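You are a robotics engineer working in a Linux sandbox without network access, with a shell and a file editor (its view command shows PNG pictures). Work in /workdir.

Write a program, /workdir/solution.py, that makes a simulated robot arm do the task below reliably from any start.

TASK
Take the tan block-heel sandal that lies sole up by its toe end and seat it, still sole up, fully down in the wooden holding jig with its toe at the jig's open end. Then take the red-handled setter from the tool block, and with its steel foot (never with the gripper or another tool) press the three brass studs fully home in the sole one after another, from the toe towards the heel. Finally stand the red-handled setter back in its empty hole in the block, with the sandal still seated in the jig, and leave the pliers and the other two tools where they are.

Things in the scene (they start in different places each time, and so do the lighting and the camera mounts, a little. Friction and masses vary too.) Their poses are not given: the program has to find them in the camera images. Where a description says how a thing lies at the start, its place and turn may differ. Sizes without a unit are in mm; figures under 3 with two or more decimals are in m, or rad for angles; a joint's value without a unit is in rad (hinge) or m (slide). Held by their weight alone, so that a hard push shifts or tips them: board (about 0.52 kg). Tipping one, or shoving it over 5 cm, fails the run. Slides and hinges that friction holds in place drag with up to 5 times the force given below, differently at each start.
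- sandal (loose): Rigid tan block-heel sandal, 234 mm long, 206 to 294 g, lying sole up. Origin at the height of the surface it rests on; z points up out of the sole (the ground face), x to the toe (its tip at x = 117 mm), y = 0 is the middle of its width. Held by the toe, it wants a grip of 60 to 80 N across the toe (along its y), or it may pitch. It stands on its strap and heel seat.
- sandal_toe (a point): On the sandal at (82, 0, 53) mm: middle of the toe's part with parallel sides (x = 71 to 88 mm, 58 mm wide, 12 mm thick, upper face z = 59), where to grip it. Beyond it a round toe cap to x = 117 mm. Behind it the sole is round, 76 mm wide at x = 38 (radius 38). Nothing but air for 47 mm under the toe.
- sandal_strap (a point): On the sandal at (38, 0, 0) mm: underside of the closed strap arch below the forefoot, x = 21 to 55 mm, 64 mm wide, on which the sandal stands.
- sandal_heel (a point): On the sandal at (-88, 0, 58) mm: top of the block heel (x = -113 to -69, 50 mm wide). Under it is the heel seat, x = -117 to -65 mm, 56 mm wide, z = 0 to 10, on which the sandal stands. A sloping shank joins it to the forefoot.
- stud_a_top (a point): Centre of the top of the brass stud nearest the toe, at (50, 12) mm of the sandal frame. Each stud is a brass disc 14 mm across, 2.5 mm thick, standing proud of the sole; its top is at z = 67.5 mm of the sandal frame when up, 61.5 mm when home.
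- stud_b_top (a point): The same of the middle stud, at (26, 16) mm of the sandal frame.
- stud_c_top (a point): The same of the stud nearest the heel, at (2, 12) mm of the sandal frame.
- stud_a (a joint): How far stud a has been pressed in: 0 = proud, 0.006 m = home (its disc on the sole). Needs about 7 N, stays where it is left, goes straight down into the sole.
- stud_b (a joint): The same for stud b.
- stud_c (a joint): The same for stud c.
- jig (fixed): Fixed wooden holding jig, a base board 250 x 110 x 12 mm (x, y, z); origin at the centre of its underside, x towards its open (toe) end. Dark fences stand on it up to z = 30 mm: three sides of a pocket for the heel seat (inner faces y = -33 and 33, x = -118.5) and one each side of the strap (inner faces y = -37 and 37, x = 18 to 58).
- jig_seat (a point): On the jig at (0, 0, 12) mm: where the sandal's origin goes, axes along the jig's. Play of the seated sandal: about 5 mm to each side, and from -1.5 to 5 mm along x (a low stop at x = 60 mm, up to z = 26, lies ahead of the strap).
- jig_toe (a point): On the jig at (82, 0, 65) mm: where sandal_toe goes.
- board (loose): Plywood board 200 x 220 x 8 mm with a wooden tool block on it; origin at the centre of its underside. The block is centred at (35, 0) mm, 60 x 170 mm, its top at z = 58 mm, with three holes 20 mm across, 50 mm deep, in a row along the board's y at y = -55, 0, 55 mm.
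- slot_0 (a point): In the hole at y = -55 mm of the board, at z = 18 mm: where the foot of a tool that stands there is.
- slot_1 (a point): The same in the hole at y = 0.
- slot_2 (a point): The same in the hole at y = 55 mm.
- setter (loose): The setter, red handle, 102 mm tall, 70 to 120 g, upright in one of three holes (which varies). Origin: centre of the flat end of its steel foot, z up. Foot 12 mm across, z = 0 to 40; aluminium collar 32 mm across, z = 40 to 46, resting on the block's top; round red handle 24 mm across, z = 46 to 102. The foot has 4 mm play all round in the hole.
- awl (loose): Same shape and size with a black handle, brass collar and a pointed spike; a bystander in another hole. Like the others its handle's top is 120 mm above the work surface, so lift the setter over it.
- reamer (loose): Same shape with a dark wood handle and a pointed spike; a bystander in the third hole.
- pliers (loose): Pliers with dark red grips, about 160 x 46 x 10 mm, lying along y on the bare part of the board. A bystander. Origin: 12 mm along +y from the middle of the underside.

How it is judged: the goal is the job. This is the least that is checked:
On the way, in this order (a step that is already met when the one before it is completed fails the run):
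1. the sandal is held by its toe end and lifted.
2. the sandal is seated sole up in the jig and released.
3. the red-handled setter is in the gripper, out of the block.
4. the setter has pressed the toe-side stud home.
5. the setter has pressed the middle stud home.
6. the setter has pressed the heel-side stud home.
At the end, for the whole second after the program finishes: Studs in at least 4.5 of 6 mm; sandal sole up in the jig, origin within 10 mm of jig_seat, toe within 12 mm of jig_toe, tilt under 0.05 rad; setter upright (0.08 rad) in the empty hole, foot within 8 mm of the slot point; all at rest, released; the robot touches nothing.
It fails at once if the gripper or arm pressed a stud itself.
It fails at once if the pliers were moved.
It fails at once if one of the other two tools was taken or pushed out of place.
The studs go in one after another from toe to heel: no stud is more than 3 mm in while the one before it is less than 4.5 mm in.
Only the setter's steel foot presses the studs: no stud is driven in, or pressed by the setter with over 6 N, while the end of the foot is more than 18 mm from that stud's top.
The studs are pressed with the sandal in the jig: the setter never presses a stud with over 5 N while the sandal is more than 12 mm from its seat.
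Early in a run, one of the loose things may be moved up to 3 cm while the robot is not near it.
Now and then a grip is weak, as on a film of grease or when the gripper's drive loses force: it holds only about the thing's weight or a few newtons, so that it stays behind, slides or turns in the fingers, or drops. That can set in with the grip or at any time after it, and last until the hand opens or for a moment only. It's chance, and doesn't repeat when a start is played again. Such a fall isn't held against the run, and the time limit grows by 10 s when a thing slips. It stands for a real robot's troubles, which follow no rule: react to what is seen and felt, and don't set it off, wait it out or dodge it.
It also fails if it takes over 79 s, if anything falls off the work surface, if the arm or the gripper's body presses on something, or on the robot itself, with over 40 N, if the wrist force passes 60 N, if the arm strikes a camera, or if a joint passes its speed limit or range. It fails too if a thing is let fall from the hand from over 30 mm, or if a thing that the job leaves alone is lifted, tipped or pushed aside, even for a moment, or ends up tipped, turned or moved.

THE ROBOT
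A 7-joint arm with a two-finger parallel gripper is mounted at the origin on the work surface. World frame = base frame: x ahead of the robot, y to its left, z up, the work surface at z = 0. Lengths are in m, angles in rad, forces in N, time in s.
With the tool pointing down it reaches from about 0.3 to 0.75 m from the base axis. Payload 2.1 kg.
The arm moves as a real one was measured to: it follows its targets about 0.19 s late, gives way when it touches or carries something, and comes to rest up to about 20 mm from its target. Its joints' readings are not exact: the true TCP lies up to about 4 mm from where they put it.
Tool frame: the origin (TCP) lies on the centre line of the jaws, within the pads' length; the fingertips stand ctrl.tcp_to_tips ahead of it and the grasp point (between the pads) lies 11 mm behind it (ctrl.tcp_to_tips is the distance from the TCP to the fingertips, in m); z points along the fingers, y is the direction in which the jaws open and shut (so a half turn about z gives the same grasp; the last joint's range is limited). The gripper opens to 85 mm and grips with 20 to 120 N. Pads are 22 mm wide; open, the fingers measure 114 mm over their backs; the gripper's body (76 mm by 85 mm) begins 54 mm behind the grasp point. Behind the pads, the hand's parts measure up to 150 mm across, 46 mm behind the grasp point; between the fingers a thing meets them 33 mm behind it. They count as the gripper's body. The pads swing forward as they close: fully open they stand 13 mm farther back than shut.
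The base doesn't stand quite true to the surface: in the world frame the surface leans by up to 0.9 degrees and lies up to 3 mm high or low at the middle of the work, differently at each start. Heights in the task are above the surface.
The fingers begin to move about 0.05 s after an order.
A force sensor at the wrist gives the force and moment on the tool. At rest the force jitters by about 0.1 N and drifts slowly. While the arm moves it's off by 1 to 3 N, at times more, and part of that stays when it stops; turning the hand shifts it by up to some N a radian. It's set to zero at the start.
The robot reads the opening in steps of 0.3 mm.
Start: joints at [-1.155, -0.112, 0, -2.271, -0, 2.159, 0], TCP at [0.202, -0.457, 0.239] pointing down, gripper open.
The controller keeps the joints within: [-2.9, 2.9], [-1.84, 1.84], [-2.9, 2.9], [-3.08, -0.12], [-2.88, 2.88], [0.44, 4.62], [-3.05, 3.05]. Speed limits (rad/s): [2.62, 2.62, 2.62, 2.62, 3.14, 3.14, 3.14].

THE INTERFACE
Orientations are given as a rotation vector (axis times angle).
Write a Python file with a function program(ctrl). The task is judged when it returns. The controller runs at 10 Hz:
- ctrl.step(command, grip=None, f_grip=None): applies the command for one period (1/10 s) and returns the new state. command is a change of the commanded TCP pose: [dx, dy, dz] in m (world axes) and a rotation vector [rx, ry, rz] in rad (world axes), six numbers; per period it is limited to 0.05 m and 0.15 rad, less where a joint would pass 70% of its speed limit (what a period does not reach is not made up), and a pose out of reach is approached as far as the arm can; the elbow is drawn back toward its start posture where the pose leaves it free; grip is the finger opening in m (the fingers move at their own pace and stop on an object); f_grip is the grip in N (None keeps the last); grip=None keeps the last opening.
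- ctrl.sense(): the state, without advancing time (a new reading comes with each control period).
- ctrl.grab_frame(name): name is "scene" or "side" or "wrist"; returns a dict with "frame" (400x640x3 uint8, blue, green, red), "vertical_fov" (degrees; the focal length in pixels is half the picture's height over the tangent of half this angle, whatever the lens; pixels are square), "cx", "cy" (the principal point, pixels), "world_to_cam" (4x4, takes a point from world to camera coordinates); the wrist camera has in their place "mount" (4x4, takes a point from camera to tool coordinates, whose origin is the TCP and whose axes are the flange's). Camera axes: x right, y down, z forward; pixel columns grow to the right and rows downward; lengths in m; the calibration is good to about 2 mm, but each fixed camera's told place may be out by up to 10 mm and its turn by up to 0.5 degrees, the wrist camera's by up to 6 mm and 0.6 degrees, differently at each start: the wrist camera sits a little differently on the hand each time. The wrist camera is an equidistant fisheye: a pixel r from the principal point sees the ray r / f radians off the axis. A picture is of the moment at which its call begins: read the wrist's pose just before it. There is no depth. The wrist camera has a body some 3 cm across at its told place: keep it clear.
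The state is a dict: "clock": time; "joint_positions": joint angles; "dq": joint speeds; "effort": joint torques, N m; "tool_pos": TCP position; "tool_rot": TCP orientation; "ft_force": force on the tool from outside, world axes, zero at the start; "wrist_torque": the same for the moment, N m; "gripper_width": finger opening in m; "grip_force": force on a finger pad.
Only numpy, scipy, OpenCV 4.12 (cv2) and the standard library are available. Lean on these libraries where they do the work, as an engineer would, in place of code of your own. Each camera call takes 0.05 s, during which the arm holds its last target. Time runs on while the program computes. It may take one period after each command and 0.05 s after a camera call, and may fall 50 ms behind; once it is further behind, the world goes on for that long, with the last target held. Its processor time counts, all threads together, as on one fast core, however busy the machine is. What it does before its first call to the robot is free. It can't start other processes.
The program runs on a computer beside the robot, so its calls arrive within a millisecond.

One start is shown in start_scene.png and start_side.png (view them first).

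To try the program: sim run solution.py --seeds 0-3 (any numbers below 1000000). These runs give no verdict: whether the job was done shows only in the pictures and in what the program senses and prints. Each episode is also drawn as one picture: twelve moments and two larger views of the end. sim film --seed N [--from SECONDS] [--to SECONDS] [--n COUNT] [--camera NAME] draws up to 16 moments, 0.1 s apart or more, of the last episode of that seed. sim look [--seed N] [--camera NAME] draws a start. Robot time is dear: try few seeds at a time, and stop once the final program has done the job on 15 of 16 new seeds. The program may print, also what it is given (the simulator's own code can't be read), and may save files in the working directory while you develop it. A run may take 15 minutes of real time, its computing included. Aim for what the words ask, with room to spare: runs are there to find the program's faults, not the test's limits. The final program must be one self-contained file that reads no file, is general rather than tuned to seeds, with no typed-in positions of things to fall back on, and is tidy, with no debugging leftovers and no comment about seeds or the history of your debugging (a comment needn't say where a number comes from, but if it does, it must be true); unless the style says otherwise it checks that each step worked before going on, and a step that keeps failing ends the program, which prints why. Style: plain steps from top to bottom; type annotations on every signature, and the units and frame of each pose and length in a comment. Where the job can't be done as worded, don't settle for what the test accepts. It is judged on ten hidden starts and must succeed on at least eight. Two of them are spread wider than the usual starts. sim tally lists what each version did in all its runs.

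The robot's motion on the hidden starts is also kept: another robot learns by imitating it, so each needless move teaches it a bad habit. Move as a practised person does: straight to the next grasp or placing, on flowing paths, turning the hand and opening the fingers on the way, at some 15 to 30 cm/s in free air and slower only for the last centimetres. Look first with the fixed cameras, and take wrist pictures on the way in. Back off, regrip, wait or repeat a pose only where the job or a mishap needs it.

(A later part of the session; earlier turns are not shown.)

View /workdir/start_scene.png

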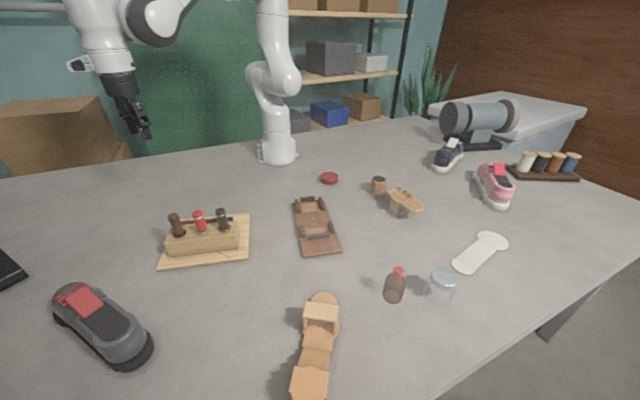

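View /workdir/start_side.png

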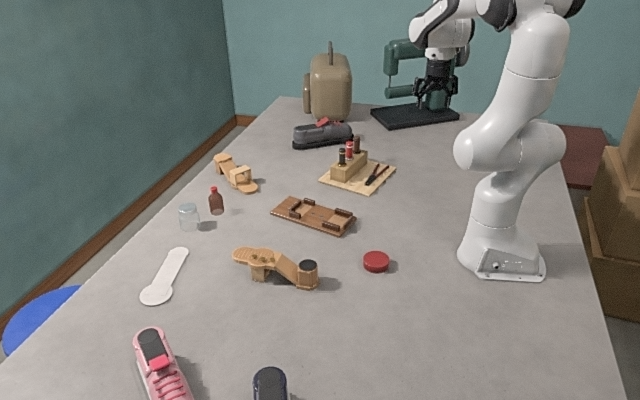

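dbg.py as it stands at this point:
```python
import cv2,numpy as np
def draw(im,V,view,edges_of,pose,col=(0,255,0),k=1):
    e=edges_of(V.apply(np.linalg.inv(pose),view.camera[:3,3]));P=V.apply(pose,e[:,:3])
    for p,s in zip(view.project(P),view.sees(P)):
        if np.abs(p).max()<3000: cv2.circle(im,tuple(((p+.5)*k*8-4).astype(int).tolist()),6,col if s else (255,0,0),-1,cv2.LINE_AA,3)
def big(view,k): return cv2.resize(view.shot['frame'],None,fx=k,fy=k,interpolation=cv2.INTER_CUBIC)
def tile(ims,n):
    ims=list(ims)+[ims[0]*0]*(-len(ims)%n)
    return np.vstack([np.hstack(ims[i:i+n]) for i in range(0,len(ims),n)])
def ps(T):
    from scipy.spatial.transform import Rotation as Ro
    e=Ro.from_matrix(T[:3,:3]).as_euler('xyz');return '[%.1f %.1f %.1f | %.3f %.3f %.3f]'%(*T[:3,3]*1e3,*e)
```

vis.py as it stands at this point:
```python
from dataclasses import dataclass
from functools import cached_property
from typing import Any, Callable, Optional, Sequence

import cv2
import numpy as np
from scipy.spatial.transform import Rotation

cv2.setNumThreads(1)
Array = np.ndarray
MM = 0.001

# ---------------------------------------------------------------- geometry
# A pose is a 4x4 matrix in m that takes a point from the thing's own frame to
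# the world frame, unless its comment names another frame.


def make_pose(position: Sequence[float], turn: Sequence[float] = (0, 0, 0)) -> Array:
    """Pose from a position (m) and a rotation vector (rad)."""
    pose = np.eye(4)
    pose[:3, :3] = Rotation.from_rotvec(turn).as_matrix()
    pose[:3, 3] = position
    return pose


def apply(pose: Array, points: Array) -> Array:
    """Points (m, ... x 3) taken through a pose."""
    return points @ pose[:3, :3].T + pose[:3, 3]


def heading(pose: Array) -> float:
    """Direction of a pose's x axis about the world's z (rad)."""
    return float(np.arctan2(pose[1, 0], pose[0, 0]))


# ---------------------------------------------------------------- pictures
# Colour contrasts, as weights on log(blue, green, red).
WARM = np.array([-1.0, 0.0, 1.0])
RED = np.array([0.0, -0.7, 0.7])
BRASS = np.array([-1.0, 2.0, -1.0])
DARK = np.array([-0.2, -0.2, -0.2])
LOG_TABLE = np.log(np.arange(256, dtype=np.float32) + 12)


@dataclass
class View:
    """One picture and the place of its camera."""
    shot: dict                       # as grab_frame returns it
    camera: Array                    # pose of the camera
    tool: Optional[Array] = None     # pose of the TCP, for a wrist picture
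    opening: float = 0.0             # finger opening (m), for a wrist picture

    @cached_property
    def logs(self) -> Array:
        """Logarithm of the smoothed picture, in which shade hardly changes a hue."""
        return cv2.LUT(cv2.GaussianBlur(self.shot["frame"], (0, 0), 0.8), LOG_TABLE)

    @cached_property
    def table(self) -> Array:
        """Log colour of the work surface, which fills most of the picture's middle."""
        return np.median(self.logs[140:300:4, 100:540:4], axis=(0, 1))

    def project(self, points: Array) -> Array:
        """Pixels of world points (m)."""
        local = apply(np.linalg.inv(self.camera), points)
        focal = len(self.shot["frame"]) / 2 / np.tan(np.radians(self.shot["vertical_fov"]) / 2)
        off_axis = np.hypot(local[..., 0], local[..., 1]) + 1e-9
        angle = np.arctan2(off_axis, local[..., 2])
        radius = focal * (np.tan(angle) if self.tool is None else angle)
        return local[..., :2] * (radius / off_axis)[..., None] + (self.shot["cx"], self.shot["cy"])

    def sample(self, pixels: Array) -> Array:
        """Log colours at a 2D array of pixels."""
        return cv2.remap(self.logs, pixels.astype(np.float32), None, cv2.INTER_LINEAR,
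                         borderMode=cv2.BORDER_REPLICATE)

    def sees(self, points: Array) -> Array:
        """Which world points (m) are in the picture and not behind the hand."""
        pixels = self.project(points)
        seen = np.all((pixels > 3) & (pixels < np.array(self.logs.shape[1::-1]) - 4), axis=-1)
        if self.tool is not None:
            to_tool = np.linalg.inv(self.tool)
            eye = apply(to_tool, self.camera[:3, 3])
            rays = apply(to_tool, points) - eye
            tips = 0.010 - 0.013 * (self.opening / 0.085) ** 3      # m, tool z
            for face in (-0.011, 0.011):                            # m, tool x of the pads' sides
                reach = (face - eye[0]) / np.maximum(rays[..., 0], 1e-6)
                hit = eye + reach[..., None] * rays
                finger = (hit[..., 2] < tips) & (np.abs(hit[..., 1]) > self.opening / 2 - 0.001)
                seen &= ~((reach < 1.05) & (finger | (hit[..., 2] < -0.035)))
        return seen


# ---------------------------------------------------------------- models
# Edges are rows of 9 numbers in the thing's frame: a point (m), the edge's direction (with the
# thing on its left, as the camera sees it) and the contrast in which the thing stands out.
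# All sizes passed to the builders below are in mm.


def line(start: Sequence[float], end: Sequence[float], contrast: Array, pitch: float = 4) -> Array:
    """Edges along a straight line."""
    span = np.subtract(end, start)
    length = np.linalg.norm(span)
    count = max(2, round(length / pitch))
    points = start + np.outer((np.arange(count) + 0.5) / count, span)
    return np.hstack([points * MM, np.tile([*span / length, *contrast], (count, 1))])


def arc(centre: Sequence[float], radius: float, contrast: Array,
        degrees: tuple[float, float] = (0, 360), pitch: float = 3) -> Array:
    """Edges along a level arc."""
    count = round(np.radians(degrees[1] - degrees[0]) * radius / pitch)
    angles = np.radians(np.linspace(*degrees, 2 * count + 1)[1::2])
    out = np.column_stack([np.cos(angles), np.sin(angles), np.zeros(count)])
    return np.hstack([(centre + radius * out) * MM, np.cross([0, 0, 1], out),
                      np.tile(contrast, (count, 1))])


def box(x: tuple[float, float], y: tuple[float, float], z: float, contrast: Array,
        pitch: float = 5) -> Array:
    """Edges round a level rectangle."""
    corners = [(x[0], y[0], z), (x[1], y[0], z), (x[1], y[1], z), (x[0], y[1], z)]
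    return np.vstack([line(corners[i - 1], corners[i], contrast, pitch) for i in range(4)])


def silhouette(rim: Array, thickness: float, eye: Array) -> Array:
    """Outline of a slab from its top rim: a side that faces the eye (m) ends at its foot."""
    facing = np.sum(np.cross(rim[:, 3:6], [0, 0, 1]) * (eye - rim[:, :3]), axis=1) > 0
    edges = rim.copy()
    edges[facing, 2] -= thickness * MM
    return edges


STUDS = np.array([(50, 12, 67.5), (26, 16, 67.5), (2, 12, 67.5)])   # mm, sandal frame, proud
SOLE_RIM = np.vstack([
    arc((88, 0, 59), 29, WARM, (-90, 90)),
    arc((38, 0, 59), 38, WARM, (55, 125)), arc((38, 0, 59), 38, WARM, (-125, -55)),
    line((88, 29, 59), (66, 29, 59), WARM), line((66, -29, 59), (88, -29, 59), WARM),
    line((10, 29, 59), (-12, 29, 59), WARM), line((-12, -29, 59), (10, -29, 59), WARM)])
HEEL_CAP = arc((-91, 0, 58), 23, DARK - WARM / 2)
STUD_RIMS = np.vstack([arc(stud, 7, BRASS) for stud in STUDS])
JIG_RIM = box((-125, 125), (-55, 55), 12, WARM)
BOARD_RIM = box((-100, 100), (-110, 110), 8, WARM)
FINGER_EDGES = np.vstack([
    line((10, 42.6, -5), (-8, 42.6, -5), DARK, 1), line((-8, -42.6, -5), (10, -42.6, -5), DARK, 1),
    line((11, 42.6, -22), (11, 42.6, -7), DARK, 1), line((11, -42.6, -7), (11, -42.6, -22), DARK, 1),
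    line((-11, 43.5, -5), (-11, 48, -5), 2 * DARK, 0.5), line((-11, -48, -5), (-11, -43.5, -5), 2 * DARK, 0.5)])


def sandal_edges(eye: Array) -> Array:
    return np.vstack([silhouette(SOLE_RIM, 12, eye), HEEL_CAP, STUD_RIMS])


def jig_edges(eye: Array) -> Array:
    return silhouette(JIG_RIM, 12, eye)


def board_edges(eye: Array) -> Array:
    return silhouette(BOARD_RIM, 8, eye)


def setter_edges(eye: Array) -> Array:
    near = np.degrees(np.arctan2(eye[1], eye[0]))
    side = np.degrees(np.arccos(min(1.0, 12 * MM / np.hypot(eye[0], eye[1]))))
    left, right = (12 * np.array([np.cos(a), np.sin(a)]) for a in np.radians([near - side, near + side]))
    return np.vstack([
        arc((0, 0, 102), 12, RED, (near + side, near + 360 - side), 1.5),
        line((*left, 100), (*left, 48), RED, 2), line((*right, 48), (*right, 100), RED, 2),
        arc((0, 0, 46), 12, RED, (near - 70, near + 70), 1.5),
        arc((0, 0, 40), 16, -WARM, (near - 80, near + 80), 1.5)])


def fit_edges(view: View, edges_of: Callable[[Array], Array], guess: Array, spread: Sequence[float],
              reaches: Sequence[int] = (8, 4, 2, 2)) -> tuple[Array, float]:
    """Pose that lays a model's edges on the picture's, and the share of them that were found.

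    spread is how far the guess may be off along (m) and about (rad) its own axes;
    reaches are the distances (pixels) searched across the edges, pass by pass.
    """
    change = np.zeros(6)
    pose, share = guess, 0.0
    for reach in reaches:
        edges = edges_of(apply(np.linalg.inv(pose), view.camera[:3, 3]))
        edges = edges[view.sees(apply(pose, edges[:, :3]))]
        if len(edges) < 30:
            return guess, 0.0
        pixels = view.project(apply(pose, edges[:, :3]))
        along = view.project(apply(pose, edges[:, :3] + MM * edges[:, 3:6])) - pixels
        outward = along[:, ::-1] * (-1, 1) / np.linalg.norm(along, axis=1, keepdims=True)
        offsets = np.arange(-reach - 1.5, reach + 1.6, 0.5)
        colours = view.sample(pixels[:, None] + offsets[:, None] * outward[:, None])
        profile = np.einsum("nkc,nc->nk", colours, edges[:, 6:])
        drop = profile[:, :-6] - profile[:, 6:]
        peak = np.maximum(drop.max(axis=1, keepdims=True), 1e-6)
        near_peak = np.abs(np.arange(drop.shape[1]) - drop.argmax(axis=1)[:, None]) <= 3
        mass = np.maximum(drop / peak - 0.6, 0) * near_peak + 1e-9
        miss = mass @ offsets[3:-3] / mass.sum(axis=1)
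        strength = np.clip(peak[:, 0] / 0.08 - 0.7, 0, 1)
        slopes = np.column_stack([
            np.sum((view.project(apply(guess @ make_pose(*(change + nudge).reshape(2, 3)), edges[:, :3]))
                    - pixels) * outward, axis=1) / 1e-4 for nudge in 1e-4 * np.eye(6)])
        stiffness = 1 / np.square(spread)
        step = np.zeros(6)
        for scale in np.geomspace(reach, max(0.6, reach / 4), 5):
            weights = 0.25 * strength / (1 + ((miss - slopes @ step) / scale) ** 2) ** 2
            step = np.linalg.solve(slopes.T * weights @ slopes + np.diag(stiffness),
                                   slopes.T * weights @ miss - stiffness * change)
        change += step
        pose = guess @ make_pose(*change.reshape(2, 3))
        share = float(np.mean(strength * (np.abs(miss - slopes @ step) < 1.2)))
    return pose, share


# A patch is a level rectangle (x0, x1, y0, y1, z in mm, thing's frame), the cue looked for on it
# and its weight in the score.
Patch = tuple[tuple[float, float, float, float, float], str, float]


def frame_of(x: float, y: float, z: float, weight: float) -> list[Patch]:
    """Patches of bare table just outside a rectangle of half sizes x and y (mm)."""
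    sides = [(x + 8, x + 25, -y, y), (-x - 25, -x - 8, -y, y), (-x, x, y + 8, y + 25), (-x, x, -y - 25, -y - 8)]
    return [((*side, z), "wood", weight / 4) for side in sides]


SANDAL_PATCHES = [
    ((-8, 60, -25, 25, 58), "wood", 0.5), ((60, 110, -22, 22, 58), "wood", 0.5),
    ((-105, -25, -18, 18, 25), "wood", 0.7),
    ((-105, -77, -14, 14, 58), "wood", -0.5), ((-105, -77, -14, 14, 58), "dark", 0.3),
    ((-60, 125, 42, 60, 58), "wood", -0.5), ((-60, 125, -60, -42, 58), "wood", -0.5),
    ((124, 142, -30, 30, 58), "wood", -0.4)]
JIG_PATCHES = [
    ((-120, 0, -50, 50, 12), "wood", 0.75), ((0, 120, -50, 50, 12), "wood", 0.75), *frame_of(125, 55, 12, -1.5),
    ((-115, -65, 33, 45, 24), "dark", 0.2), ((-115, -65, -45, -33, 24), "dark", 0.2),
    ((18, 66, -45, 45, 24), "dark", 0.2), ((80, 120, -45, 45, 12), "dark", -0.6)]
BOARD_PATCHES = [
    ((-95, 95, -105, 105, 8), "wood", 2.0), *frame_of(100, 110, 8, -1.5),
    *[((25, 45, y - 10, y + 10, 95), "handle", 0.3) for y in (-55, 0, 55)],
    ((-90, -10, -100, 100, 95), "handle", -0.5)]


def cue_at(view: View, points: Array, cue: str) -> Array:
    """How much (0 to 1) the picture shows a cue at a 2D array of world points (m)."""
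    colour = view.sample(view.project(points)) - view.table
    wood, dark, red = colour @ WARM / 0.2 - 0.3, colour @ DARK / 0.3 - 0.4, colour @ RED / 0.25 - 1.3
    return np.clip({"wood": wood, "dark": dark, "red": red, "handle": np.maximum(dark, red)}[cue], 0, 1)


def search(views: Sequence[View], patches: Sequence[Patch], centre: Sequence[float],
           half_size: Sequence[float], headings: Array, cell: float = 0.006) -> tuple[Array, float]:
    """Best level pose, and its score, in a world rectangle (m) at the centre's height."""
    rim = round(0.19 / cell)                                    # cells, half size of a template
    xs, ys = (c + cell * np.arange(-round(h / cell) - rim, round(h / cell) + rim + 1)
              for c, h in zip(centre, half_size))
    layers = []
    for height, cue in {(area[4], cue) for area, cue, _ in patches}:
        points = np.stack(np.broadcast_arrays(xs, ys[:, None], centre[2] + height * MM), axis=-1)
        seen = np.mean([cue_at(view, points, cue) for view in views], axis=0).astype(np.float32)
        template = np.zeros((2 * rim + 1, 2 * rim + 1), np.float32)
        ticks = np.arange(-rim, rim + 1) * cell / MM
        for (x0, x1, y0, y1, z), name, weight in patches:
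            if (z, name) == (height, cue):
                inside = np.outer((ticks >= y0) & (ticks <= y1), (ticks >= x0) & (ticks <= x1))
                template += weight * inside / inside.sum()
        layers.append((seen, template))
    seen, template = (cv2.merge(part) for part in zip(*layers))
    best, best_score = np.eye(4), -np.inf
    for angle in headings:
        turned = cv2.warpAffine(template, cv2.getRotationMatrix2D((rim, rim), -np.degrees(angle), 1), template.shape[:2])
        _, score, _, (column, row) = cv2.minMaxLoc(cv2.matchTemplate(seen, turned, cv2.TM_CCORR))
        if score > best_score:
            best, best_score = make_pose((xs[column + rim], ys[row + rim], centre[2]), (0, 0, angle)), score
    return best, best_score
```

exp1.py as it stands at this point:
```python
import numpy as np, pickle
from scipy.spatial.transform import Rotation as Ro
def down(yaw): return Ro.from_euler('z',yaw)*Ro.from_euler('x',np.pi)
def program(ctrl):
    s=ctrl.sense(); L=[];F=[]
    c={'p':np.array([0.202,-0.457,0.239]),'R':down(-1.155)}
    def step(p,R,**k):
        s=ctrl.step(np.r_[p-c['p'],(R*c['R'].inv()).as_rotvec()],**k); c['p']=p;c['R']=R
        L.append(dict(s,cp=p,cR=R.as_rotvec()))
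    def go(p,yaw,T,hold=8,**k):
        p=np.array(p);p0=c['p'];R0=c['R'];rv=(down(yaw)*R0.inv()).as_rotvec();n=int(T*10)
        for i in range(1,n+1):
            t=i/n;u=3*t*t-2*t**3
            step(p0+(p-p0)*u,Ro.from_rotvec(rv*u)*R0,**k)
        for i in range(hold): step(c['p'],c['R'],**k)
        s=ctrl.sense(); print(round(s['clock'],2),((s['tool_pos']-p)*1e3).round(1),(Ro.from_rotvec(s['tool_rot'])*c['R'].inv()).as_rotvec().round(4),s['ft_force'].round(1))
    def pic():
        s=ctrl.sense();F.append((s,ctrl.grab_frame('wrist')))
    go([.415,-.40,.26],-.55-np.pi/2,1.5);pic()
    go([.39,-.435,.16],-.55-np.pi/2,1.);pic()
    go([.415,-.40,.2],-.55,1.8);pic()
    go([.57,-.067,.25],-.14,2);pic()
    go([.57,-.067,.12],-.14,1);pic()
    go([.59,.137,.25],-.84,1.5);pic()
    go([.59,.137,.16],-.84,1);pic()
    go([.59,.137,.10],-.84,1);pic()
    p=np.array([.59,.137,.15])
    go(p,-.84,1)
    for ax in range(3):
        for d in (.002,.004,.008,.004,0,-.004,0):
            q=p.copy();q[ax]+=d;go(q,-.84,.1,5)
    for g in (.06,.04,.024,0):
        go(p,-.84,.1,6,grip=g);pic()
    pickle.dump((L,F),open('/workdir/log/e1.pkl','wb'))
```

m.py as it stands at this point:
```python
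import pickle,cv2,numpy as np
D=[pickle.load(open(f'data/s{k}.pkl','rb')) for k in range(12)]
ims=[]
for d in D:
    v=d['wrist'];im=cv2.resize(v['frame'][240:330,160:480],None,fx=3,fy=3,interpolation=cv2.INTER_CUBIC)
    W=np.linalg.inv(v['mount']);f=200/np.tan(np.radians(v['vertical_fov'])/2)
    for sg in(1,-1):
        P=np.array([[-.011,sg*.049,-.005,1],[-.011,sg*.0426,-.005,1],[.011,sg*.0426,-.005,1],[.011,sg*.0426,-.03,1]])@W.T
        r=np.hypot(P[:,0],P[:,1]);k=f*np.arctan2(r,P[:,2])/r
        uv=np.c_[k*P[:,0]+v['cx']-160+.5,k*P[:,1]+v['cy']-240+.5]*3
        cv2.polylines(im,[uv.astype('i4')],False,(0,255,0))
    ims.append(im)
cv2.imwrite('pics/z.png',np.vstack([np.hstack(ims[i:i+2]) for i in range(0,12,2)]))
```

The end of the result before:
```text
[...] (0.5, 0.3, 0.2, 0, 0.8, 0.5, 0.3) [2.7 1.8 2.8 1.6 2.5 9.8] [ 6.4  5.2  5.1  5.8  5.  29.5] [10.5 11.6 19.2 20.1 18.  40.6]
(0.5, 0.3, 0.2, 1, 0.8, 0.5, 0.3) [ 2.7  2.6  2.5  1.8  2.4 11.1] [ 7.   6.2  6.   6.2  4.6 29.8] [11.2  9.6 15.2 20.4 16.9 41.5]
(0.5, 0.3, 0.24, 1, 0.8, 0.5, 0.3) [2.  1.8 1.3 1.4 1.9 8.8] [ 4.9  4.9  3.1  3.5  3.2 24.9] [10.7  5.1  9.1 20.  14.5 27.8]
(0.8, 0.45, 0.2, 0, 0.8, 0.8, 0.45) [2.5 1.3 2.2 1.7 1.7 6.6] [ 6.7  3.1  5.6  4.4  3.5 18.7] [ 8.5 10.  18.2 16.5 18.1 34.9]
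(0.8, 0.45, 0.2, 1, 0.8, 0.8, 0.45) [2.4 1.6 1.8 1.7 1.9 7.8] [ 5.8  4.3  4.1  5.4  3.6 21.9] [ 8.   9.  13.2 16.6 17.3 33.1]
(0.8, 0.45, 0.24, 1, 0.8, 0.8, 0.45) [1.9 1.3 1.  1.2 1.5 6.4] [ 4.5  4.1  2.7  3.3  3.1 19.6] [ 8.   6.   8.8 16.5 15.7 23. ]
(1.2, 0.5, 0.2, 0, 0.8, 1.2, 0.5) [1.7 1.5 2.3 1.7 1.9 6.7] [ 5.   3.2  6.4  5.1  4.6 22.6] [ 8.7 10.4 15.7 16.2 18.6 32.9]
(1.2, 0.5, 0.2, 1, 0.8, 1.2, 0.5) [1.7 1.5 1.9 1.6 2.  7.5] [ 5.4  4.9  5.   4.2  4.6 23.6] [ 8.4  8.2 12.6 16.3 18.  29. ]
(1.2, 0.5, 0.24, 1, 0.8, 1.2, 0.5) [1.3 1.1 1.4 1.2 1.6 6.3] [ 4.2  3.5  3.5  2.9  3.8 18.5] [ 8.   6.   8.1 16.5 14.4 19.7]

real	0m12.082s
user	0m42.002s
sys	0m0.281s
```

```bash
cd /workdir; python3 - <<'E'
s=open('tune.py').read()
a=s.index('def run');
s=s[:a]+'''def run(a,Pp=None):
    kp,ki,lead,acc,ff,kd,ke,w0=a
    ref=lambda t:v0+sum(S3((t-a)/d)*np.array(x) for a,d,x in st)
    s=Sim(P if Pp is None else Pp);trim=np.zeros(6);E=[];C=[]
    for i in range(190):
        t=i*.1;p,R,J=fk(s.q,TL);r=ref(t);e=np.r_[r[:3]-p,(Rm(r)*Ro.from_matrix(R).inv()).as_rotvec()];E.append(e)
        trim+=ki*e
        Jf=fk(s.q,.107)[2];K=.73*Jf.T@np.diag([400.]*3+[15]*3)@Jf+.72*np.diag([40,30,50,25,35,25,10.])
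        D=1.16*Jf.T@np.diag([37.]*3+[2]*3)@Jf+1.09*np.diag([4,6,5,5,3,2,1.])
        Ji=np.linalg.pinv(J);v=(ref(t+.05+lead)-ref(t-.05+lead))/.1;ac=(ref(t+lead+.1)-2*ref(t+lead)+ref(t+lead-.1))/.01
        w=Ji@v
        c=ref(t+lead)+trim+kp*e+acc*ac*[1,1,1,.3,.3,.3]+J@np.linalg.solve(K,kd*D@w+ff*P[:7]*np.tanh((w+ke*Ji@e)/w0))
        C.append(c);s.adv(ik(s.qd,c[:3],Rm(c).as_matrix(),.07))
    E=np.array(E)*1e3;idx=[round(x*10) for x in ends];w=np.concatenate([E[i-1:i+3] for i in idx])
    return a,np.sqrt((w**2).mean(0)),np.abs(w).max(0),np.abs(E[10:]).max(0),np.abs(np.diff(E[10:],2,axis=0)).mean(0)[:3].mean()
if __name__=='__main__':
  rng=np.random.default_rng(0)
  A=[tuple(np.round([rng.uniform(.2,1.3),rng.uniform(.1,.5),rng.uniform(.09,.14),rng.uniform(0,.02),rng.uniform(.6,1.1),rng.uniform(.75,1.05),rng.uniform(0,8),10**rng.uniform(-2.3,-1.3)],3).tolist()) for i in range(200)]
  R=Pool(4).map(run,A);R.sort(key=lambda r:r[1]@[1,1,1,.2,.2,.2]+r[4]*3)
  for r in R[:15]:print(*r[:4],'%.2f'%r[4])
'''
open('tune.py','w').write(s)
E
time OMP_NUM_THREADS=1 python3 tune.py
```

```text
(0.484, 0.162, 0.126, 0.017, 0.939, 0.861, 4.606, 0.018) [0.7 0.5 0.4 1.4 0.9 3.3] [1.5 1.6 1.1 2.5 2.2 9.3] [ 7.   4.7  3.4 15.4  8.5  9.3] 0.31
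(1.165, 0.135, 0.125, 0.016, 1.0, 0.847, 6.373, 0.008) [0.4 0.7 0.5 1.1 0.8 2.2] [1.1 1.6 1.6 2.6 2.4 6.6] [ 5.9  4.4  2.9 13.2  7.6  7.1] 0.48
(0.995, 0.159, 0.104, 0.015, 0.884, 1.02, 3.583, 0.013) [0.7 0.6 0.7 1.5 0.8 3.1] [1.3 1.4 1.7 4.  2.1 9. ] [ 5.8  3.8  3.7 13.2  6.9  9. ] 0.35
(0.986, 0.167, 0.11, 0.018, 0.881, 0.924, 1.553, 0.017) [0.7 0.5 0.6 2.  0.8 4.1] [ 1.6  1.3  1.4  4.   1.9 11. ] [ 6.6  4.5  3.4 14.3  8.4 11. ] 0.32
(0.716, 0.322, 0.109, 0.015, 0.944, 0.956, 6.173, 0.013) [0.8 0.7 0.7 1.1 1.  1.9] [1.8 1.6 1.7 3.2 2.3 5.3] [ 4.8  4.3  4.7 11.8  5.   6.9] 0.40
(0.397, 0.29, 0.119, 0.015, 1.07, 0.915, 7.373, 0.011) [0.7 0.8 0.7 1.1 1.3 1.9] [1.6 1.8 1.5 3.2 3.8 4.6] [ 5.3  5.8  4.3 12.4  8.9  9.5] 0.42
(1.197, 0.257, 0.136, 0.014, 0.902, 0.885, 3.537, 0.011) [0.6 0.7 0.5 1.  0.8 3.8] [ 1.3  1.8  1.4  2.   2.4 11.7] [ 5.8  3.4  3.1 12.8  9.3 11.7] 0.46
(1.116, 0.361, 0.102, 0.019, 0.82, 0.982, 4.008, 0.008) [0.7 0.6 0.8 1.1 0.7 2.7] [1.7 1.8 2.2 3.2 1.9 7.4] [ 6.1  4.2  3.  12.6  7.7  9.6] 0.44
(0.213, 0.293, 0.099, 0.019, 1.049, 1.038, 4.831, 0.016) [0.9 0.6 0.8 1.6 1.7 2.5] [1.8 1.8 1.7 4.6 3.9 6.1] [ 6.2  6.4  3.1 12.9  5.9  9.4] 0.31
(1.052, 0.179, 0.105, 0.012, 0.778, 0.971, 4.739, 0.008) [0.7 0.6 0.9 1.3 0.8 2.4] [1.7 1.3 2.6 4.  2.  7.1] [ 5.8  3.7  5.7 13.7  8.1 10.2] 0.45
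(1.225, 0.228, 0.132, 0.019, 0.964, 0.828, 3.937, 0.03) [0.7 0.6 0.6 1.6 1.2 3.6] [ 1.6  1.5  1.5  3.1  2.4 10.7] [ 6.   3.9  3.5 12.6  8.3 10.7] 0.44
(0.877, 0.253, 0.14, 0.02, 0.943, 0.945, 5.508, 0.012) [0.6 0.7 0.8 1.1 0.8 3.4] [ 1.1  2.   1.6  3.4  2.3 10.2] [ 5.   4.9  3.7 12.4  6.  12.2] 0.45
(0.989, 0.294, 0.14, 0.016, 1.015, 0.828, 1.218, 0.008) [0.7 0.6 0.6 1.2 1.  4.7] [ 1.6  1.5  1.9  2.4  2.1 12.8] [ 6.3  4.3  3.2 13.   7.2 12.8] 0.45
(0.576, 0.43, 0.113, 0.016, 1.06, 1.021, 6.437, 0.011) [0.6 0.7 1.  0.9 1.2 2.9] [1.3 1.5 2.4 2.1 2.8 6.8] [ 3.8  4.8  3.1 10.7  5.9  7.3] 0.45
(1.032, 0.274, 0.139, 0.009, 1.019, 0.754, 5.746, 0.013) [0.7 0.9 0.7 0.8 0.9 2.5] [1.8 2.  1.9 1.8 2.  7.7] [ 5.8  4.   5.5 13.4  8.8  7.9] 0.53

real	1m47.601s
user	6m30.926s
sys	0m0.218s
```

```bash
cd /workdir; python3 - <<'E'
s=open('vis.py').read()
s=s.replace('''        profile = np.einsum(''','''        if reach <= 3:      # linear colours place an edge without a pull towards its dark side
            colours = np.exp(colours) / np.exp(colours).mean(axis=1, keepdims=True)
        profile = np.einsum(''')
open('vis.py','w').write(s)
E
cat > act.py <<'E'


# ---------------------------------------------------------------- the arm
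# A hand place is [x, y, z (m), tilt about x, tilt about y, heading (rad)] of the TCP in the world.
DOWN = make_pose((0, 0, 0), (np.pi, 0, 0))
LEVEL, HEIGHT, ALL = np.array([[1, 1, 0, 1, 1, 1], [0, 0, 1, 0, 0, 0], [1, 1, 1, 1, 1, 1]])
SPEED, TURN_SPEED = 0.28, 1.1        # m/s, rad/s, in free air
LINKS = [(0, 0.333, 0), (0, 0, -1), (0, 0.316, 1), (0.0825, 0, 1), (-0.0825, 0.384, -1),
         (0, 0, 1), (0.088, 0.107, 1)]          # DH table: a (m), d (m), alpha (quarter turns)
# The servo's springs and dampers, at the flange and in the joints, and the joints' friction (SI).
FLANGE_SPRINGS, JOINT_SPRINGS = np.diag([292] * 3 + [11] * 3), np.diag([29, 22, 36, 18, 25, 18, 7])
FLANGE_DAMPERS, JOINT_DAMPERS = np.diag([39] * 3 + [2.1] * 3), np.diag([3.9, 5.9, 4.9, 4.9, 2.9, 2, 1])
FRICTION = np.array([0.62, 0.9, 0.47, 0.72, 0.7, 0.49, 0.34])


class Failure(Exception):
    """A step that cannot be done."""


def place_of(pose: Array) -> Array:
    """Hand place of a TCP pose, headed so that the last joint is within half a turn of zero."""
    bearing = np.arctan2(pose[1, 3], pose[0, 3])
    turn = bearing + (heading(pose) - bearing + np.pi) % (2 * np.pi) - np.pi
    tilt = Rotation.from_matrix((pose @ DOWN @ make_pose((0, 0, 0), (0, 0, -turn)))[:3, :3]).as_rotvec()
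    return np.array([*pose[:3, 3], tilt[0], tilt[1], turn])


def pose_of(place: Array) -> Array:
    """TCP pose of a hand place."""
    return make_pose(place[:3], (place[3], place[4], 0)) @ make_pose((0, 0, 0), (0, 0, place[5])) @ DOWN


def difference(to: Array, start: Array) -> Array:
    """Shift (m) and turn (rad), in world axes, from one pose to another."""
    return np.r_[to[:3, 3] - start[:3, 3], Rotation.from_matrix(to[:3, :3] @ start[:3, :3].T).as_rotvec()]


def jacobians(joints: Array, tcp: Array) -> tuple[Array, Array]:
    """World Jacobians of the flange and of the TCP (at tcp, m)."""
    frames = [np.eye(4)]
    for (a, d, alpha), angle in zip(LINKS, joints):
        frames.append(frames[-1] @ make_pose((a, 0, 0), (alpha * np.pi / 2, 0, 0))
                      @ make_pose((0, 0, d), (0, 0, angle)))
    axes, origins = np.array(frames)[1:, :3, 2], np.array(frames)[1:, :3, 3]
    flange, tool = (np.hstack([np.cross(axes, point - origins), axes]).T for point in (origins[-1], tcp))
    return flange, tool


def progress(time: float, duration: float) -> float:
    """Share of a stroke done after a time (s): a smooth start, a steady middle, a smooth end."""
    ramp = min(0.6, duration / 2)
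    since = np.array([time, time - duration + ramp]) / ramp
    rising = np.clip(since, 0, 1)
    area = rising ** 3 - rising ** 4 / 2 + np.maximum(since - 1, 0)
    return float((area[0] - area[1]) * ramp / (duration - ramp))


class Arm:
    """Leads the hand along a path that is the sum of smooth, overlapping strokes."""

    def __init__(self, ctrl: Any) -> None:
        self.ctrl = ctrl
        self.state = ctrl.sense()
        self.time = 0.0                      # s along the path
        self.commanded = self.tool           # pose last sent
        self.goal = place_of(self.tool)      # hand place at which the path ends
        self.strokes: list[tuple[float, float, Array]] = []     # start (s), duration (s), change of place
        self.trim = np.zeros(6)              # summed tracking error (m, rad)
        self.mount_fix = np.eye(4)           # correction of the wrist camera's pose, tool frame
        self.opening, self.squeeze = 0.085, 40.0     # order to the fingers (m, N)

    @property
    def tool(self) -> Array:
        return make_pose(self.state["tool_pos"], self.state["tool_rot"])

    @property
    def time_left(self) -> float:
        return max([start + duration - self.time for start, duration, _ in self.strokes], default=0.0)

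    def path(self, ahead: float) -> Array:
        """Hand place on the path some seconds from now."""
        return self.goal - sum((1 - progress(self.time + ahead - start, duration)) * change
                               for start, duration, change in self.strokes)

    def stroke(self, place: Array, axes: Array = ALL, delay: float = 0.0, speed: float = SPEED,
               duration: Optional[float] = None) -> float:
        """Adds a stroke that makes the path end at a place; returns when it ends (s from now)."""
        change = (place - self.goal) * axes
        if duration is None:
            steady = max(np.linalg.norm(change[:3]) / speed, np.linalg.norm(change[3:]) / TURN_SPEED)
            duration = max(0.4, steady + min(0.6, 0.2 + steady))
        self.strokes.append((self.time + 0.1 + delay, duration, change))
        self.goal = self.goal + change
        return delay + duration

    def halt(self) -> None:
        """Ends the path at the hand's present height."""
        self.goal, self.strokes = self.path(0.1), []
        self.goal[2] = self.state["tool_pos"][2]

    def tick(self, yielding: bool = False) -> None:
        """One control period. Yielding, the hand is left springy in z and pushes straight down."""
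        flange, jacobian = jacobians(self.state["joint_positions"], self.state["tool_pos"])
        give = jacobian @ np.linalg.inv(flange.T @ FLANGE_SPRINGS @ flange + JOINT_SPRINGS)
        damping = flange.T @ FLANGE_DAMPERS @ flange + JOINT_DAMPERS
        error = difference(pose_of(self.path(0)), self.tool)
        offset = np.zeros(6)
        if yielding:
            push = give @ jacobian[2]
            offset += error[2] * push / push[2] * LEVEL
            error *= LEVEL
        before, target, after = (self.path(ahead) for ahead in (0.02, 0.12, 0.22))
        to_joints = np.linalg.pinv(jacobian)
        speeds = to_joints @ (after - before) / 0.2
        drag = damping @ speeds + FRICTION * np.tanh((speeds + 5 * to_joints @ error) / 0.013)
        inertia = 1.6 * (after - 2 * target + before) * (1, 1, 1, 0.3, 0.3, 0.3)
        self.trim = np.clip(self.trim + 0.2 * error, -0.04, 0.04)
        offset += give @ drag + inertia + 0.8 * error + self.trim
        wanted = make_pose((0, 0, 0), offset[3:]) @ pose_of(target)
        wanted[:3, 3] = target[:3] + offset[:3]
        command = difference(wanted, self.commanded)
        command /= max(1, np.linalg.norm(command[:3]) / 0.049, np.linalg.norm(command[3:]) / 0.148)
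        position = self.commanded[:3, 3] + command[:3]
        self.commanded = make_pose((0, 0, 0), command[3:]) @ self.commanded
        self.commanded[:3, 3] = position
        clock = self.state["clock"]
        self.state = self.ctrl.step(command, grip=self.opening, f_grip=self.squeeze)
        self.time += min(0.15, self.state["clock"] - clock)
        self.strokes = [stroke for stroke in self.strokes if stroke[0] + stroke[1] > self.time]

    def run(self, seconds: float) -> None:
        end = self.time + seconds
        while self.time < end - 0.04:
            self.tick()

    def look(self, name: str = "wrist") -> View:
        shot = self.ctrl.grab_frame(name)
        if name != "wrist":
            return View(shot, np.linalg.inv(shot["world_to_cam"]))
        return View(shot, self.tool @ self.mount_fix @ shot["mount"], self.tool, self.state["gripper_width"])


# ---------------------------------------------------------------- the job
def raised(place: Array, height: float) -> Array:
    return place + height * HEIGHT


def track(view: View, patches: Sequence[Patch], edges_of: Callable[[Array], Array], pose: Array,
          wide: bool = False) -> tuple[Array, float]:
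    spread = (0.01, 0.01, 0.005, 0.01, 0.01, 0.1)
    fits = [fit_edges(view, edges_of, pose, spread, (8, 4, 2, 2))]
    if wide or fits[0][1] < 0.55:
        guess, _ = search([view], patches, pose[:3, 3], (0.048, 0.048), heading(pose) + np.linspace(-0.3, 0.3, 7))
        fits.append(fit_edges(view, edges_of, guess, spread, (12, 6, 3, 2)))
    best, share = max(fits, key=lambda fit: fit[1])
    return (best if share > 0.4 else pose), share


def close(arm: Arm, squeeze: float) -> float:
    arm.opening, arm.squeeze = 0.0, squeeze
    for _ in range(12):
        before = arm.state["gripper_width"]
        arm.tick()
        if arm.state["grip_force"] > 0.5 * squeeze and before - arm.state["gripper_width"] < 0.001:
            break
    return arm.state["gripper_width"]


def lower(arm: Arm, limit: float) -> bool:
    base = arm.state["ft_force"][2]
    while arm.time_left > 0:
        arm.tick(yielding=True)
        if arm.state["ft_force"][2] - base > limit:
            arm.halt()
            return True
    return False


def program(ctrl: Any) -> None:
    arm = Arm(ctrl)
    fixed = [arm.look("scene"), arm.look("side")]
    view = arm.look()
    view.opening = 0.2
    view.sees = lambda p: np.ones(len(p), bool)
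    fingers, share = fit_edges(view, lambda eye: FINGER_EDGES, arm.tool, [.004] * 3 + [.002, .002, .006], (16, 12, 8, 4, 2, 2))
    arm.mount_fix = np.linalg.inv(fingers) @ arm.tool
    sandal, jig, board = (search(fixed, patches, (.5, 0, 0), (.28, .55), np.radians(np.arange(0, 360, 10)), .008)[0]
                          for patches in (SANDAL_PATCHES, JIG_PATCHES, BOARD_PATCHES))
    slots = [make_pose((0.035, y, 0.018)) for y in (-0.055, 0, 0.055)]
    handle = np.array([[(x, y, z) for x in (-.008, 0, .008) for y in (-.008, 0, .008) for z in (.06, .075, .09)]])
    red = [sum(cue_at(v, apply(board @ slot, handle), "red").mean() for v in fixed) for slot in slots]
    print(red)
    slot = slots[int(np.argmax(red))]

    grasp = make_pose((0.081, 0, 0.046)) @ DOWN
    place = place_of(sandal @ grasp)
    arrive = arm.stroke(place, LEVEL)
    down = arm.stroke(raised(place, 0.03), HEIGHT, arrive - 0.8, 0.2)
    arm.stroke(place, HEIGHT, down - 0.45, 0.07)
    while arm.time_left > 2.3:
        arm.run(0.3)
        if np.linalg.norm(arm.tool[:2, 3] - jig[:2, 3]) < 0.2:
            jig, _ = track(arm.look(), JIG_PATCHES, jig_edges, jig)
    while arm.time_left > 0.6:
        sandal, _ = track(arm.look(), SANDAL_PATCHES, sandal_edges, sandal)
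        arm.stroke(place_of(sandal @ grasp), duration=min(0.8, arm.time_left - 0.1))
        arm.run(0.35)
    arm.run(arm.time_left)
    print("width", close(arm, 75))
    sandal, _ = track(arm.look(), SANDAL_PATCHES, sandal_edges, sandal)
    held = np.linalg.inv(arm.tool) @ sandal
    seat = make_pose((0.00175, 0, 0.012))
    place = place_of(jig @ seat @ np.linalg.inv(held))
    up = arm.stroke(raised(place, 0.045), HEIGHT, 0, 0.2)
    arrive = arm.stroke(place, LEVEL, up - 0.3)
    arm.stroke(raised(place, 0.022), HEIGHT, arrive - 0.4, 0.1)
    while arm.time_left > 0.1:
        arm.run(0.3)
        view = arm.look()
        now, _ = fit_edges(view, sandal_edges, arm.tool @ held, (.003, .002, .003, .01, .05, .01))
        held = np.linalg.inv(arm.tool) @ now
        if np.linalg.norm(now[:2, 3] - jig[:2, 3]) > 0.1:
            jig, _ = track(view, JIG_PATCHES, jig_edges, jig)
        else:
            fit_edges(view, jig_edges, jig, (0.002, 0.003, 0.002, 0.005, 0.005, 0.02), (4, 2, 2))
        place = place_of(jig @ seat @ np.linalg.inv(held))
        if arm.time_left > 0.4:
            arm.stroke(raised(place, 0.022), duration=min(0.8, arm.time_left - 0.1))
    arm.stroke(raised(place, -0.015), speed=0.045)
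    print("seat", lower(arm, 5), arm.tool[2, 3] - place[2])
    arm.look()
    sandal = arm.tool @ held
    arm.opening = 0.085
    arm.run(0.3)

    grasp = make_pose((0, 0, 0.071), (0, 0, -np.pi / 2)) @ DOWN
    place = place_of(board @ slot @ grasp)
    up = arm.stroke(raised(place, 0.11), HEIGHT)
    arrive = arm.stroke(place, LEVEL, 0.45)
    down = arm.stroke(raised(place, 0.03), HEIGHT, arrive - 0.4, 0.15)
    arm.stroke(place, HEIGHT, down - 0.4, 0.07)
    arm.run(0.5)
    sandal, _ = track(arm.look(), SANDAL_PATCHES, sandal_edges, sandal)
    arm.opening = 0.055
    arm.run(arm.time_left - 2.0)
    while arm.time_left > 0.6:
        view = arm.look()
        board, _ = track(view, BOARD_PATCHES, board_edges, board)
        fit_edges(view, setter_edges, board @ slot, [.003, .003, .001, .005, .005, .001], (6, 3, 2))
        arm.stroke(place_of(board @ slot @ grasp), duration=min(0.8, arm.time_left - 0.1))
        arm.run(0.35)
    arm.run(arm.time_left)
    arm.look()
    print("width", close(arm, 100))
    arm.look()
    held = np.linalg.inv(arm.tool) @ board @ slot
    held[1, 3] = 0
    home = arm.goal.copy()

    def over(stud: int) -> Array:
        foot = make_pose(apply(sandal, STUDS[stud] * MM), (0, 0, heading(board)))
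        return place_of(foot @ np.linalg.inv(held))

    place = over(0)
    up = arm.stroke(raised(home, 0.125), HEIGHT, 0, 0.2)
    arrive = arm.stroke(place, LEVEL, up - 0.4)
    arm.stroke(raised(place, 0.012), HEIGHT, arrive - 0.5, 0.15)
    while arm.time_left > 0.1:
        arm.run(0.3)
        view = arm.look()
        if arm.time_left < 1.4:
            sandal, _ = fit_edges(view, sandal_edges, sandal, (.004, .004, .003, .01, .01, .02))
            if arm.time_left > 0.3:
                arm.stroke(raised(over(0), 0.012), duration=max(0.4, arm.time_left - 0.1))
    for stud in range(3):
        place = over(stud)
        if stud:
            up = arm.stroke(raised(place, 0.008), HEIGHT, duration=0.5)
            arm.run(arm.stroke(place, LEVEL, 0.3, duration=0.55) - 0.15)
            arm.look()
        arm.stroke(place, LEVEL, duration=0.4)
        arm.stroke(raised(place, -0.1), HEIGHT, speed=0.04)
        print("press", lower(arm, 40), arm.tool[2, 3] - place[2])
        arm.look()

    up = arm.stroke(raised(home, 0.125), HEIGHT, 0, 0.2)
    arrive = arm.stroke(home, LEVEL, 0.4)
    arm.stroke(raised(home, 0.05), HEIGHT, arrive - 0.3, 0.15)
    while arm.time_left > 0.1:
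        arm.run(0.3)
        view = arm.look()
        if arm.time_left < 1.4:
            fit_edges(view, board_edges, board, (.004, .004, .003, .01, .01, .02))
    arm.stroke(raised(home, -0.012), speed=0.06)
    print("stand", lower(arm, 5), arm.tool[2, 3] - home[2])
    arm.opening = 0.055
    arm.run(0.3)
    arm.run(arm.stroke(raised(home, 0.07)))
    arm.look()
E
cat > wrap.py <<'E'

import pickle,os,traceback,time
_prog=program;_fit=fit_edges;_LOG={'s':[],'f':[],'fit':[]};_tick=Arm.tick;_look=Arm.look
def fit_edges(view,e,g,*a,**k):
    r=_fit(view,e,g,*a,**k);_LOG['fit'].append((len(_LOG['f'])-1,getattr(e,'__name__','?'),g,r[0],r[1],e(apply(np.linalg.inv(r[0]),view.camera[:3,3]))));return r
def _t(self,*a,**k):
    _tick(self,*a,**k);_LOG['s'].append(dict(self.state,ref=self.path(0),cmd=self.commanded.copy(),trim=self.trim.copy(),y=bool(a or k.get('yielding'))))
def _l(self,*a,**k):
    v=_look(self,*a,**k);_LOG['f'].append((self.state['clock'],v.shot,v.camera,v.tool,v.opening));return v
Arm.tick=_t;Arm.look=_l
def program(ctrl):
    try:_prog(ctrl)
    except Exception:print(traceback.format_exc())
    finally:
        k=len([x for x in os.listdir('/workdir/log') if x[0]=='r']);pickle.dump(_LOG,open(f'/workdir/log/r{k}.pkl','wb'));print('log',k)
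E
cat > show.py <<'E'
import pickle,sys,vis as V
from vis import *
from dbg import *
np.set_printoptions(precision=1,suppress=True,linewidth=200,sign=' ')
k=sys.argv[1];mode=sys.argv[2];t0,t1=map(float,sys.argv[3:5]) if len(sys.argv)>4 else (0,999)
G=pickle.load(open(f'log/r{k}.pkl','rb'))
def place(s):
    T=make_pose(s['tool_pos'],s['tool_rot']);r=s['ref'];R=make_pose(r[:3],(r[3],r[4],0))@make_pose((0,0,0),(0,0,r[5]))@make_pose((0,0,0),(np.pi,0,0))
    return np.r_[T[:3,3]-R[:3,3],Rotation.from_matrix(T[:3,:3]@R[:3,:3].T).as_rotvec()]
f=lambda a,p='%5.1f':' '.join(p%x for x in a)
if 's' in mode:
    for s in G['s']:
        if t0<=s['clock']<=t1:print('%5.2f'%s['clock'],'Y' if s['y'] else ' ',f(s['tool_pos']*1e3,'%6.1f'),'|e',f(place(s)*1e3,'%3.0f'),'|F',f(s['ft_force']),'|M',f(s['wrist_torque'],'%5.2f'),'|%.1f %.0f'%(s['gripper_width']*1e3,s['grip_force']))
if 'f' in mode:
    for i,n,g,p,sh,e in G['fit']:
        c,shot,cam,tool,op=G['f'][i]
        if t0<=c<=t1:print(i,'%5.2f'%c,n[:8].ljust(8),ps(p),'%.2f'%sh,'hand',ps(np.linalg.inv(tool)@p@make_pose((0,0,0),(np.pi,0,0))) if tool is not None else '')
if 'p' in mode:
    ims=[]
    for i,(c,shot,cam,tool,op) in enumerate(G['f']):
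        if t0<=c<=t1 and (len(sys.argv)<6 or str(i) in sys.argv[5].split(',')):
            v=View(shot,cam,tool,op);z=2 if 'b' in mode else 1;im=big(v,z)
            for j,n,g,p,sh,e in G['fit']:
                if j==i and 'n' not in mode:draw(im,V,v,lambda _:e,p,k=z)
            if z==2:im=im[:720,320:960].copy()
            cv2.putText(im,'%d %.2f'%(i,c),(5,20),0,.7,(0,255,255),2);ims.append(im)
    cv2.imwrite('pics/z.png',tile(ims,3))
E
cat vis.py act.py wrap.py > dev.py; time sim run dev.py --seeds 0; python3 show.py 0 f
```

```text
seed 0: ran (31.55 s, 0.1 s of it while the program computed)
  peaks (forces smoothed over 0.04 s; joint_speed as a share of its limit): {'wrist_N': 43.42, 'joint_speed': 0.59}
  printed:
    [np.float64(0.3368510917381003), np.float64(0.0), np.float64(0.0)]
    width 0.055677000000000004
    seat True -0.0005875555888142023
    width 0.020221
    press True -0.006592633223607647
    press True -0.0013319690983103483
    press True 0.001137855855642439
    stand True 0.041649104773741424
    log 0
seed 0 drawn, picture: /workdir/pics/film_14_0.png
1 run
2  0.00 <lambda> [205.8 -458.0 237.9 | 3.142 0.009 -1.155] 0.62 hand [4.1 -3.3 -2.5 | 3.142 0.000 -0.000]
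3  1.75 jig_edge [501.7 -54.0 -5.3 | 0.000 0.003 -0.178] 0.30 hand [-50.3 -177.5 239.8 | 0.002 0.000 -0.848]
3  1.75 jig_edge [497.6 -73.6 -4.3 | 0.000 0.004 -0.195] 0.94 hand [-35.6 -163.8 238.8 | 0.002 -0.000 -0.831]
4  2.10 jig_edge [497.4 -72.5 -2.4 | -0.000 0.002 -0.191] 1.00 hand [-1.4 -82.6 239.5 | -0.004 -0.002 -0.802]
5  2.45 jig_edge [498.6 -72.3 -2.1 | 0.002 -0.001 -0.190] 0.92 hand [45.9 21.3 235.3 | 0.000 0.004 -0.752]
6  2.45 sandal_e [541.1 176.1 -2.9 | -0.000 0.001 -0.884] 0.33 hand [-130.2 -159.1 236.6 | 0.000 0.002 -0.059]
6  2.45 sandal_e [546.5 169.1 -4.3 | -0.001 0.000 -0.876] 0.68 hand [-121.2 -159.4 238.0 | -0.001 0.003 -0.066]
7  2.85 sandal_e [552.5 176.2 -4.4 | -0.002 -0.000 -0.873] 0.76 hand [-101.2 -92.9 239.0 | 0.001 -0.003 -0.039]
8  3.20 sandal_e [554.1 160.1 -4.5 | -0.001 -0.003 -0.869] 0.70 hand [-62.6 -2.1 195.0 | -0.001 0.007 -0.007]
9  3.55 sandal_e [553.2 162.0 -0.7 | -0.001 -0.006 -0.863] 0.83 hand [-77.3 6.1 109.7 | 0.007 0.007 -0.016]
10  3.90 sandal_e [553.3 162.7 -0.5 | -0.001 -0.007 -0.865] 0.76 hand [-77.1 3.1 73.6 | -0.001 0.001 -0.001]
11  5.05 sandal_e [550.2 168.3 -0.9 | -0.000 -0.007 -0.908] 0.72 hand [-94.6 -3.3 46.6 | 0.004 -0.014 0.042]
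12  5.40 sandal_e [546.4 180.8 1.3 | 0.006 -0.004 -0.904] 0.70 hand [-93.5 -3.4 49.7 | 0.004 0.010 0.043]
12  5.40 jig_edge [496.2 -72.4 -1.5 | 0.002 -0.001 -0.189] 0.67 hand [65.9 199.7 51.1 | -0.003 0.003 -0.672]
13  5.75 sandal_e [547.8 170.0 43.0 | 0.001 -0.034 -0.900] 0.70 hand [-92.4 -3.4 51.5 | 0.004 0.028 0.041]
13  5.75 jig_edge [498.6 -70.9 0.7 | 0.000 -0.000 -0.188] 0.80 hand [57.6 191.0 95.4 | 0.006 -0.002 -0.671]
14  6.10 sandal_e [529.3 127.5 58.6 | -0.010 -0.033 -0.730] 0.71 hand [-91.3 -3.4 52.0 | 0.003 0.043 0.039]
14  6.10 jig_edge [496.4 -73.0 -3.4 | 0.003 -0.002 -0.191] 0.84 hand [11.7 171.3 115.2 | 0.010 0.017 -0.500]
15  6.45 sandal_e [505.5 -18.0 51.1 | -0.010 -0.022 -0.355] 0.48 hand [-91.0 -3.3 52.3 | 0.003 0.047 0.039]
15  6.45 jig_edge [497.1 -69.6 -4.1 | 0.003 -0.002 -0.192] 0.44 hand [-81.5 47.6 107.8 | 0.012 0.029 -0.125]
16  6.80 sandal_e [502.7 -67.0 52.6 | 0.011 -0.008 -0.176] 0.56 hand [-90.7 -3.4 52.0 | 0.002 0.046 0.038]
16  6.80 jig_edge [497.2 -69.0 -3.2 | 0.003 -0.002 -0.188] 0.43 hand [-93.8 -0.1 107.9 | -0.005 0.041 0.051]
17  7.15 sandal_e [499.7 -72.9 21.4 | 0.012 -0.009 -0.200] 0.42 hand [-90.2 -3.8 51.1 | 0.002 0.056 0.040]
17  7.15 jig_edge [497.2 -68.7 -3.3 | 0.003 -0.002 -0.189] 0.63 hand [-92.2 -7.3 76.0 | -0.007 0.049 0.028]
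19  8.95 sandal_e [501.9 -72.7 2.4 | -0.001 -0.004 -0.211] 0.32 hand [-83.0 -2.9 87.4 | -0.004 0.061 0.062]
19  8.95 sandal_e [494.3 -77.6 16.9 | -0.001 -0.002 0.018] 0.14 hand [-90.6 3.0 73.2 | -0.016 0.057 -0.166]
20 10.70 board_ed [389.8 -375.6 4.9 | -0.002 -0.000 -0.527] 0.60 hand [16.8 39.2 190.2 | 0.002 0.017 -1.164]
20 10.70 setter_e [392.6 -442.5 23.2 | -0.002 0.000 -0.527] 0.70 hand [82.9 28.8 171.7 | 0.003 0.016 -1.164]
21 11.05 board_ed [389.6 -377.1 4.5 | -0.003 0.001 -0.528] 0.56 hand [-39.7 31.6 196.8 | 0.002 0.005 -1.489]
21 11.05 setter_e [392.5 -442.8 22.6 | -0.002 0.001 -0.528] 0.51 hand [18.3 0.8 178.7 | 0.002 0.004 -1.489]
22 11.40 board_ed [389.6 -377.5 3.6 | -0.003 0.002 -0.527] 0.56 hand [-58.9 33.6 181.1 | 0.000 -0.002 -1.584]
22 11.40 setter_e [392.4 -442.7 21.6 | -0.003 0.002 -0.527] 0.48 hand [-4.4 -2.3 163.2 | 0.000 -0.002 -1.584]
23 11.75 board_ed [390.4 -376.8 2.2 | -0.004 0.001 -0.528] 0.53 hand [-50.5 33.9 133.8 | -0.001 0.007 -1.555]
23 11.75 board_ed [390.3 -376.8 2.2 | -0.002 -0.001 -0.527] 0.53 hand [-50.4 33.9 133.8 | 0.001 0.008 -1.555]
23 11.75 setter_e [392.9 -442.6 20.3 | -0.002 -0.001 -0.527] 0.45 hand [5.7 -0.3 115.6 | 0.001 0.009 -1.555]
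24 12.10 board_ed [390.3 -376.8 1.1 | -0.002 -0.001 -0.527] 0.54 hand [-65.2 33.7 113.2 | 0.003 0.002 -1.580]
24 12.10 board_ed [390.6 -376.5 1.1 | -0.000 -0.000 -0.527] 0.57 hand [-65.7 33.7 113.2 | 0.004 0.001 -1.580]
24 12.10 setter_e [393.4 -442.3 19.0 | -0.000 -0.001 -0.527] 0.40 hand [-10.4 -2.4 95.5 | 0.004 0.001 -1.580]
32 15.30 sandal_e [499.0 -72.5 10.2 | -0.002 -0.006 -0.209] 0.32 hand [-128.7 60.5 202.8 | -0.000 0.004 -1.889]
33 15.65 sandal_e [498.2 -75.4 13.8 | -0.000 -0.004 -0.203] 0.31 hand [-40.8 55.2 201.7 | -0.003 0.005 -1.900]
34 16.00 sandal_e [500.0 -74.8 12.5 | 0.001 -0.000 -0.178] 0.28 hand [41.5 41.1 197.0 | 0.008 -0.006 -1.917]
35 16.35 sandal_e [500.8 -74.3 11.5 | 0.001 0.001 -0.170] 0.30 hand [25.7 43.3 158.9 | -0.001 0.003 -1.932]
36 16.70 sandal_e [500.2 -75.3 11.8 | 0.002 0.001 -0.171] 0.29 hand [48.5 39.4 152.8 | 0.004 -0.006 -1.922]
47 27.55 board_ed [382.7 -387.1 3.5 | -0.003 0.000 -0.578] 0.58 hand [-3.1 23.5 204.6 | -0.005 0.005 -1.523]
48 27.90 board_ed [382.4 -388.0 3.1 | -0.004 0.001 -0.571] 0.47 hand [-43.5 40.6 213.9 | -0.006 -0.003 -1.525]
49 28.25 board_ed [388.6 -379.2 3.1 | -0.004 -0.000 -0.576] 0.33 hand [-50.9 32.5 172.5 | -0.008 0.003 -1.524]
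50 28.60 board_ed [390.7 -376.5 1.7 | -0.004 -0.000 -0.576] 0.34 hand [-55.7 35.8 140.3 | -0.004 0.002 -1.518]
51 28.95 board_ed [390.4 -377.1 1.8 | -0.004 -0.000 -0.576] 0.36 hand [-59.6 34.2 136.9 | -0.003 -0.001 -1.527]

real	2m28.402s
user	0m0.077s
sys	0m0.025s
```

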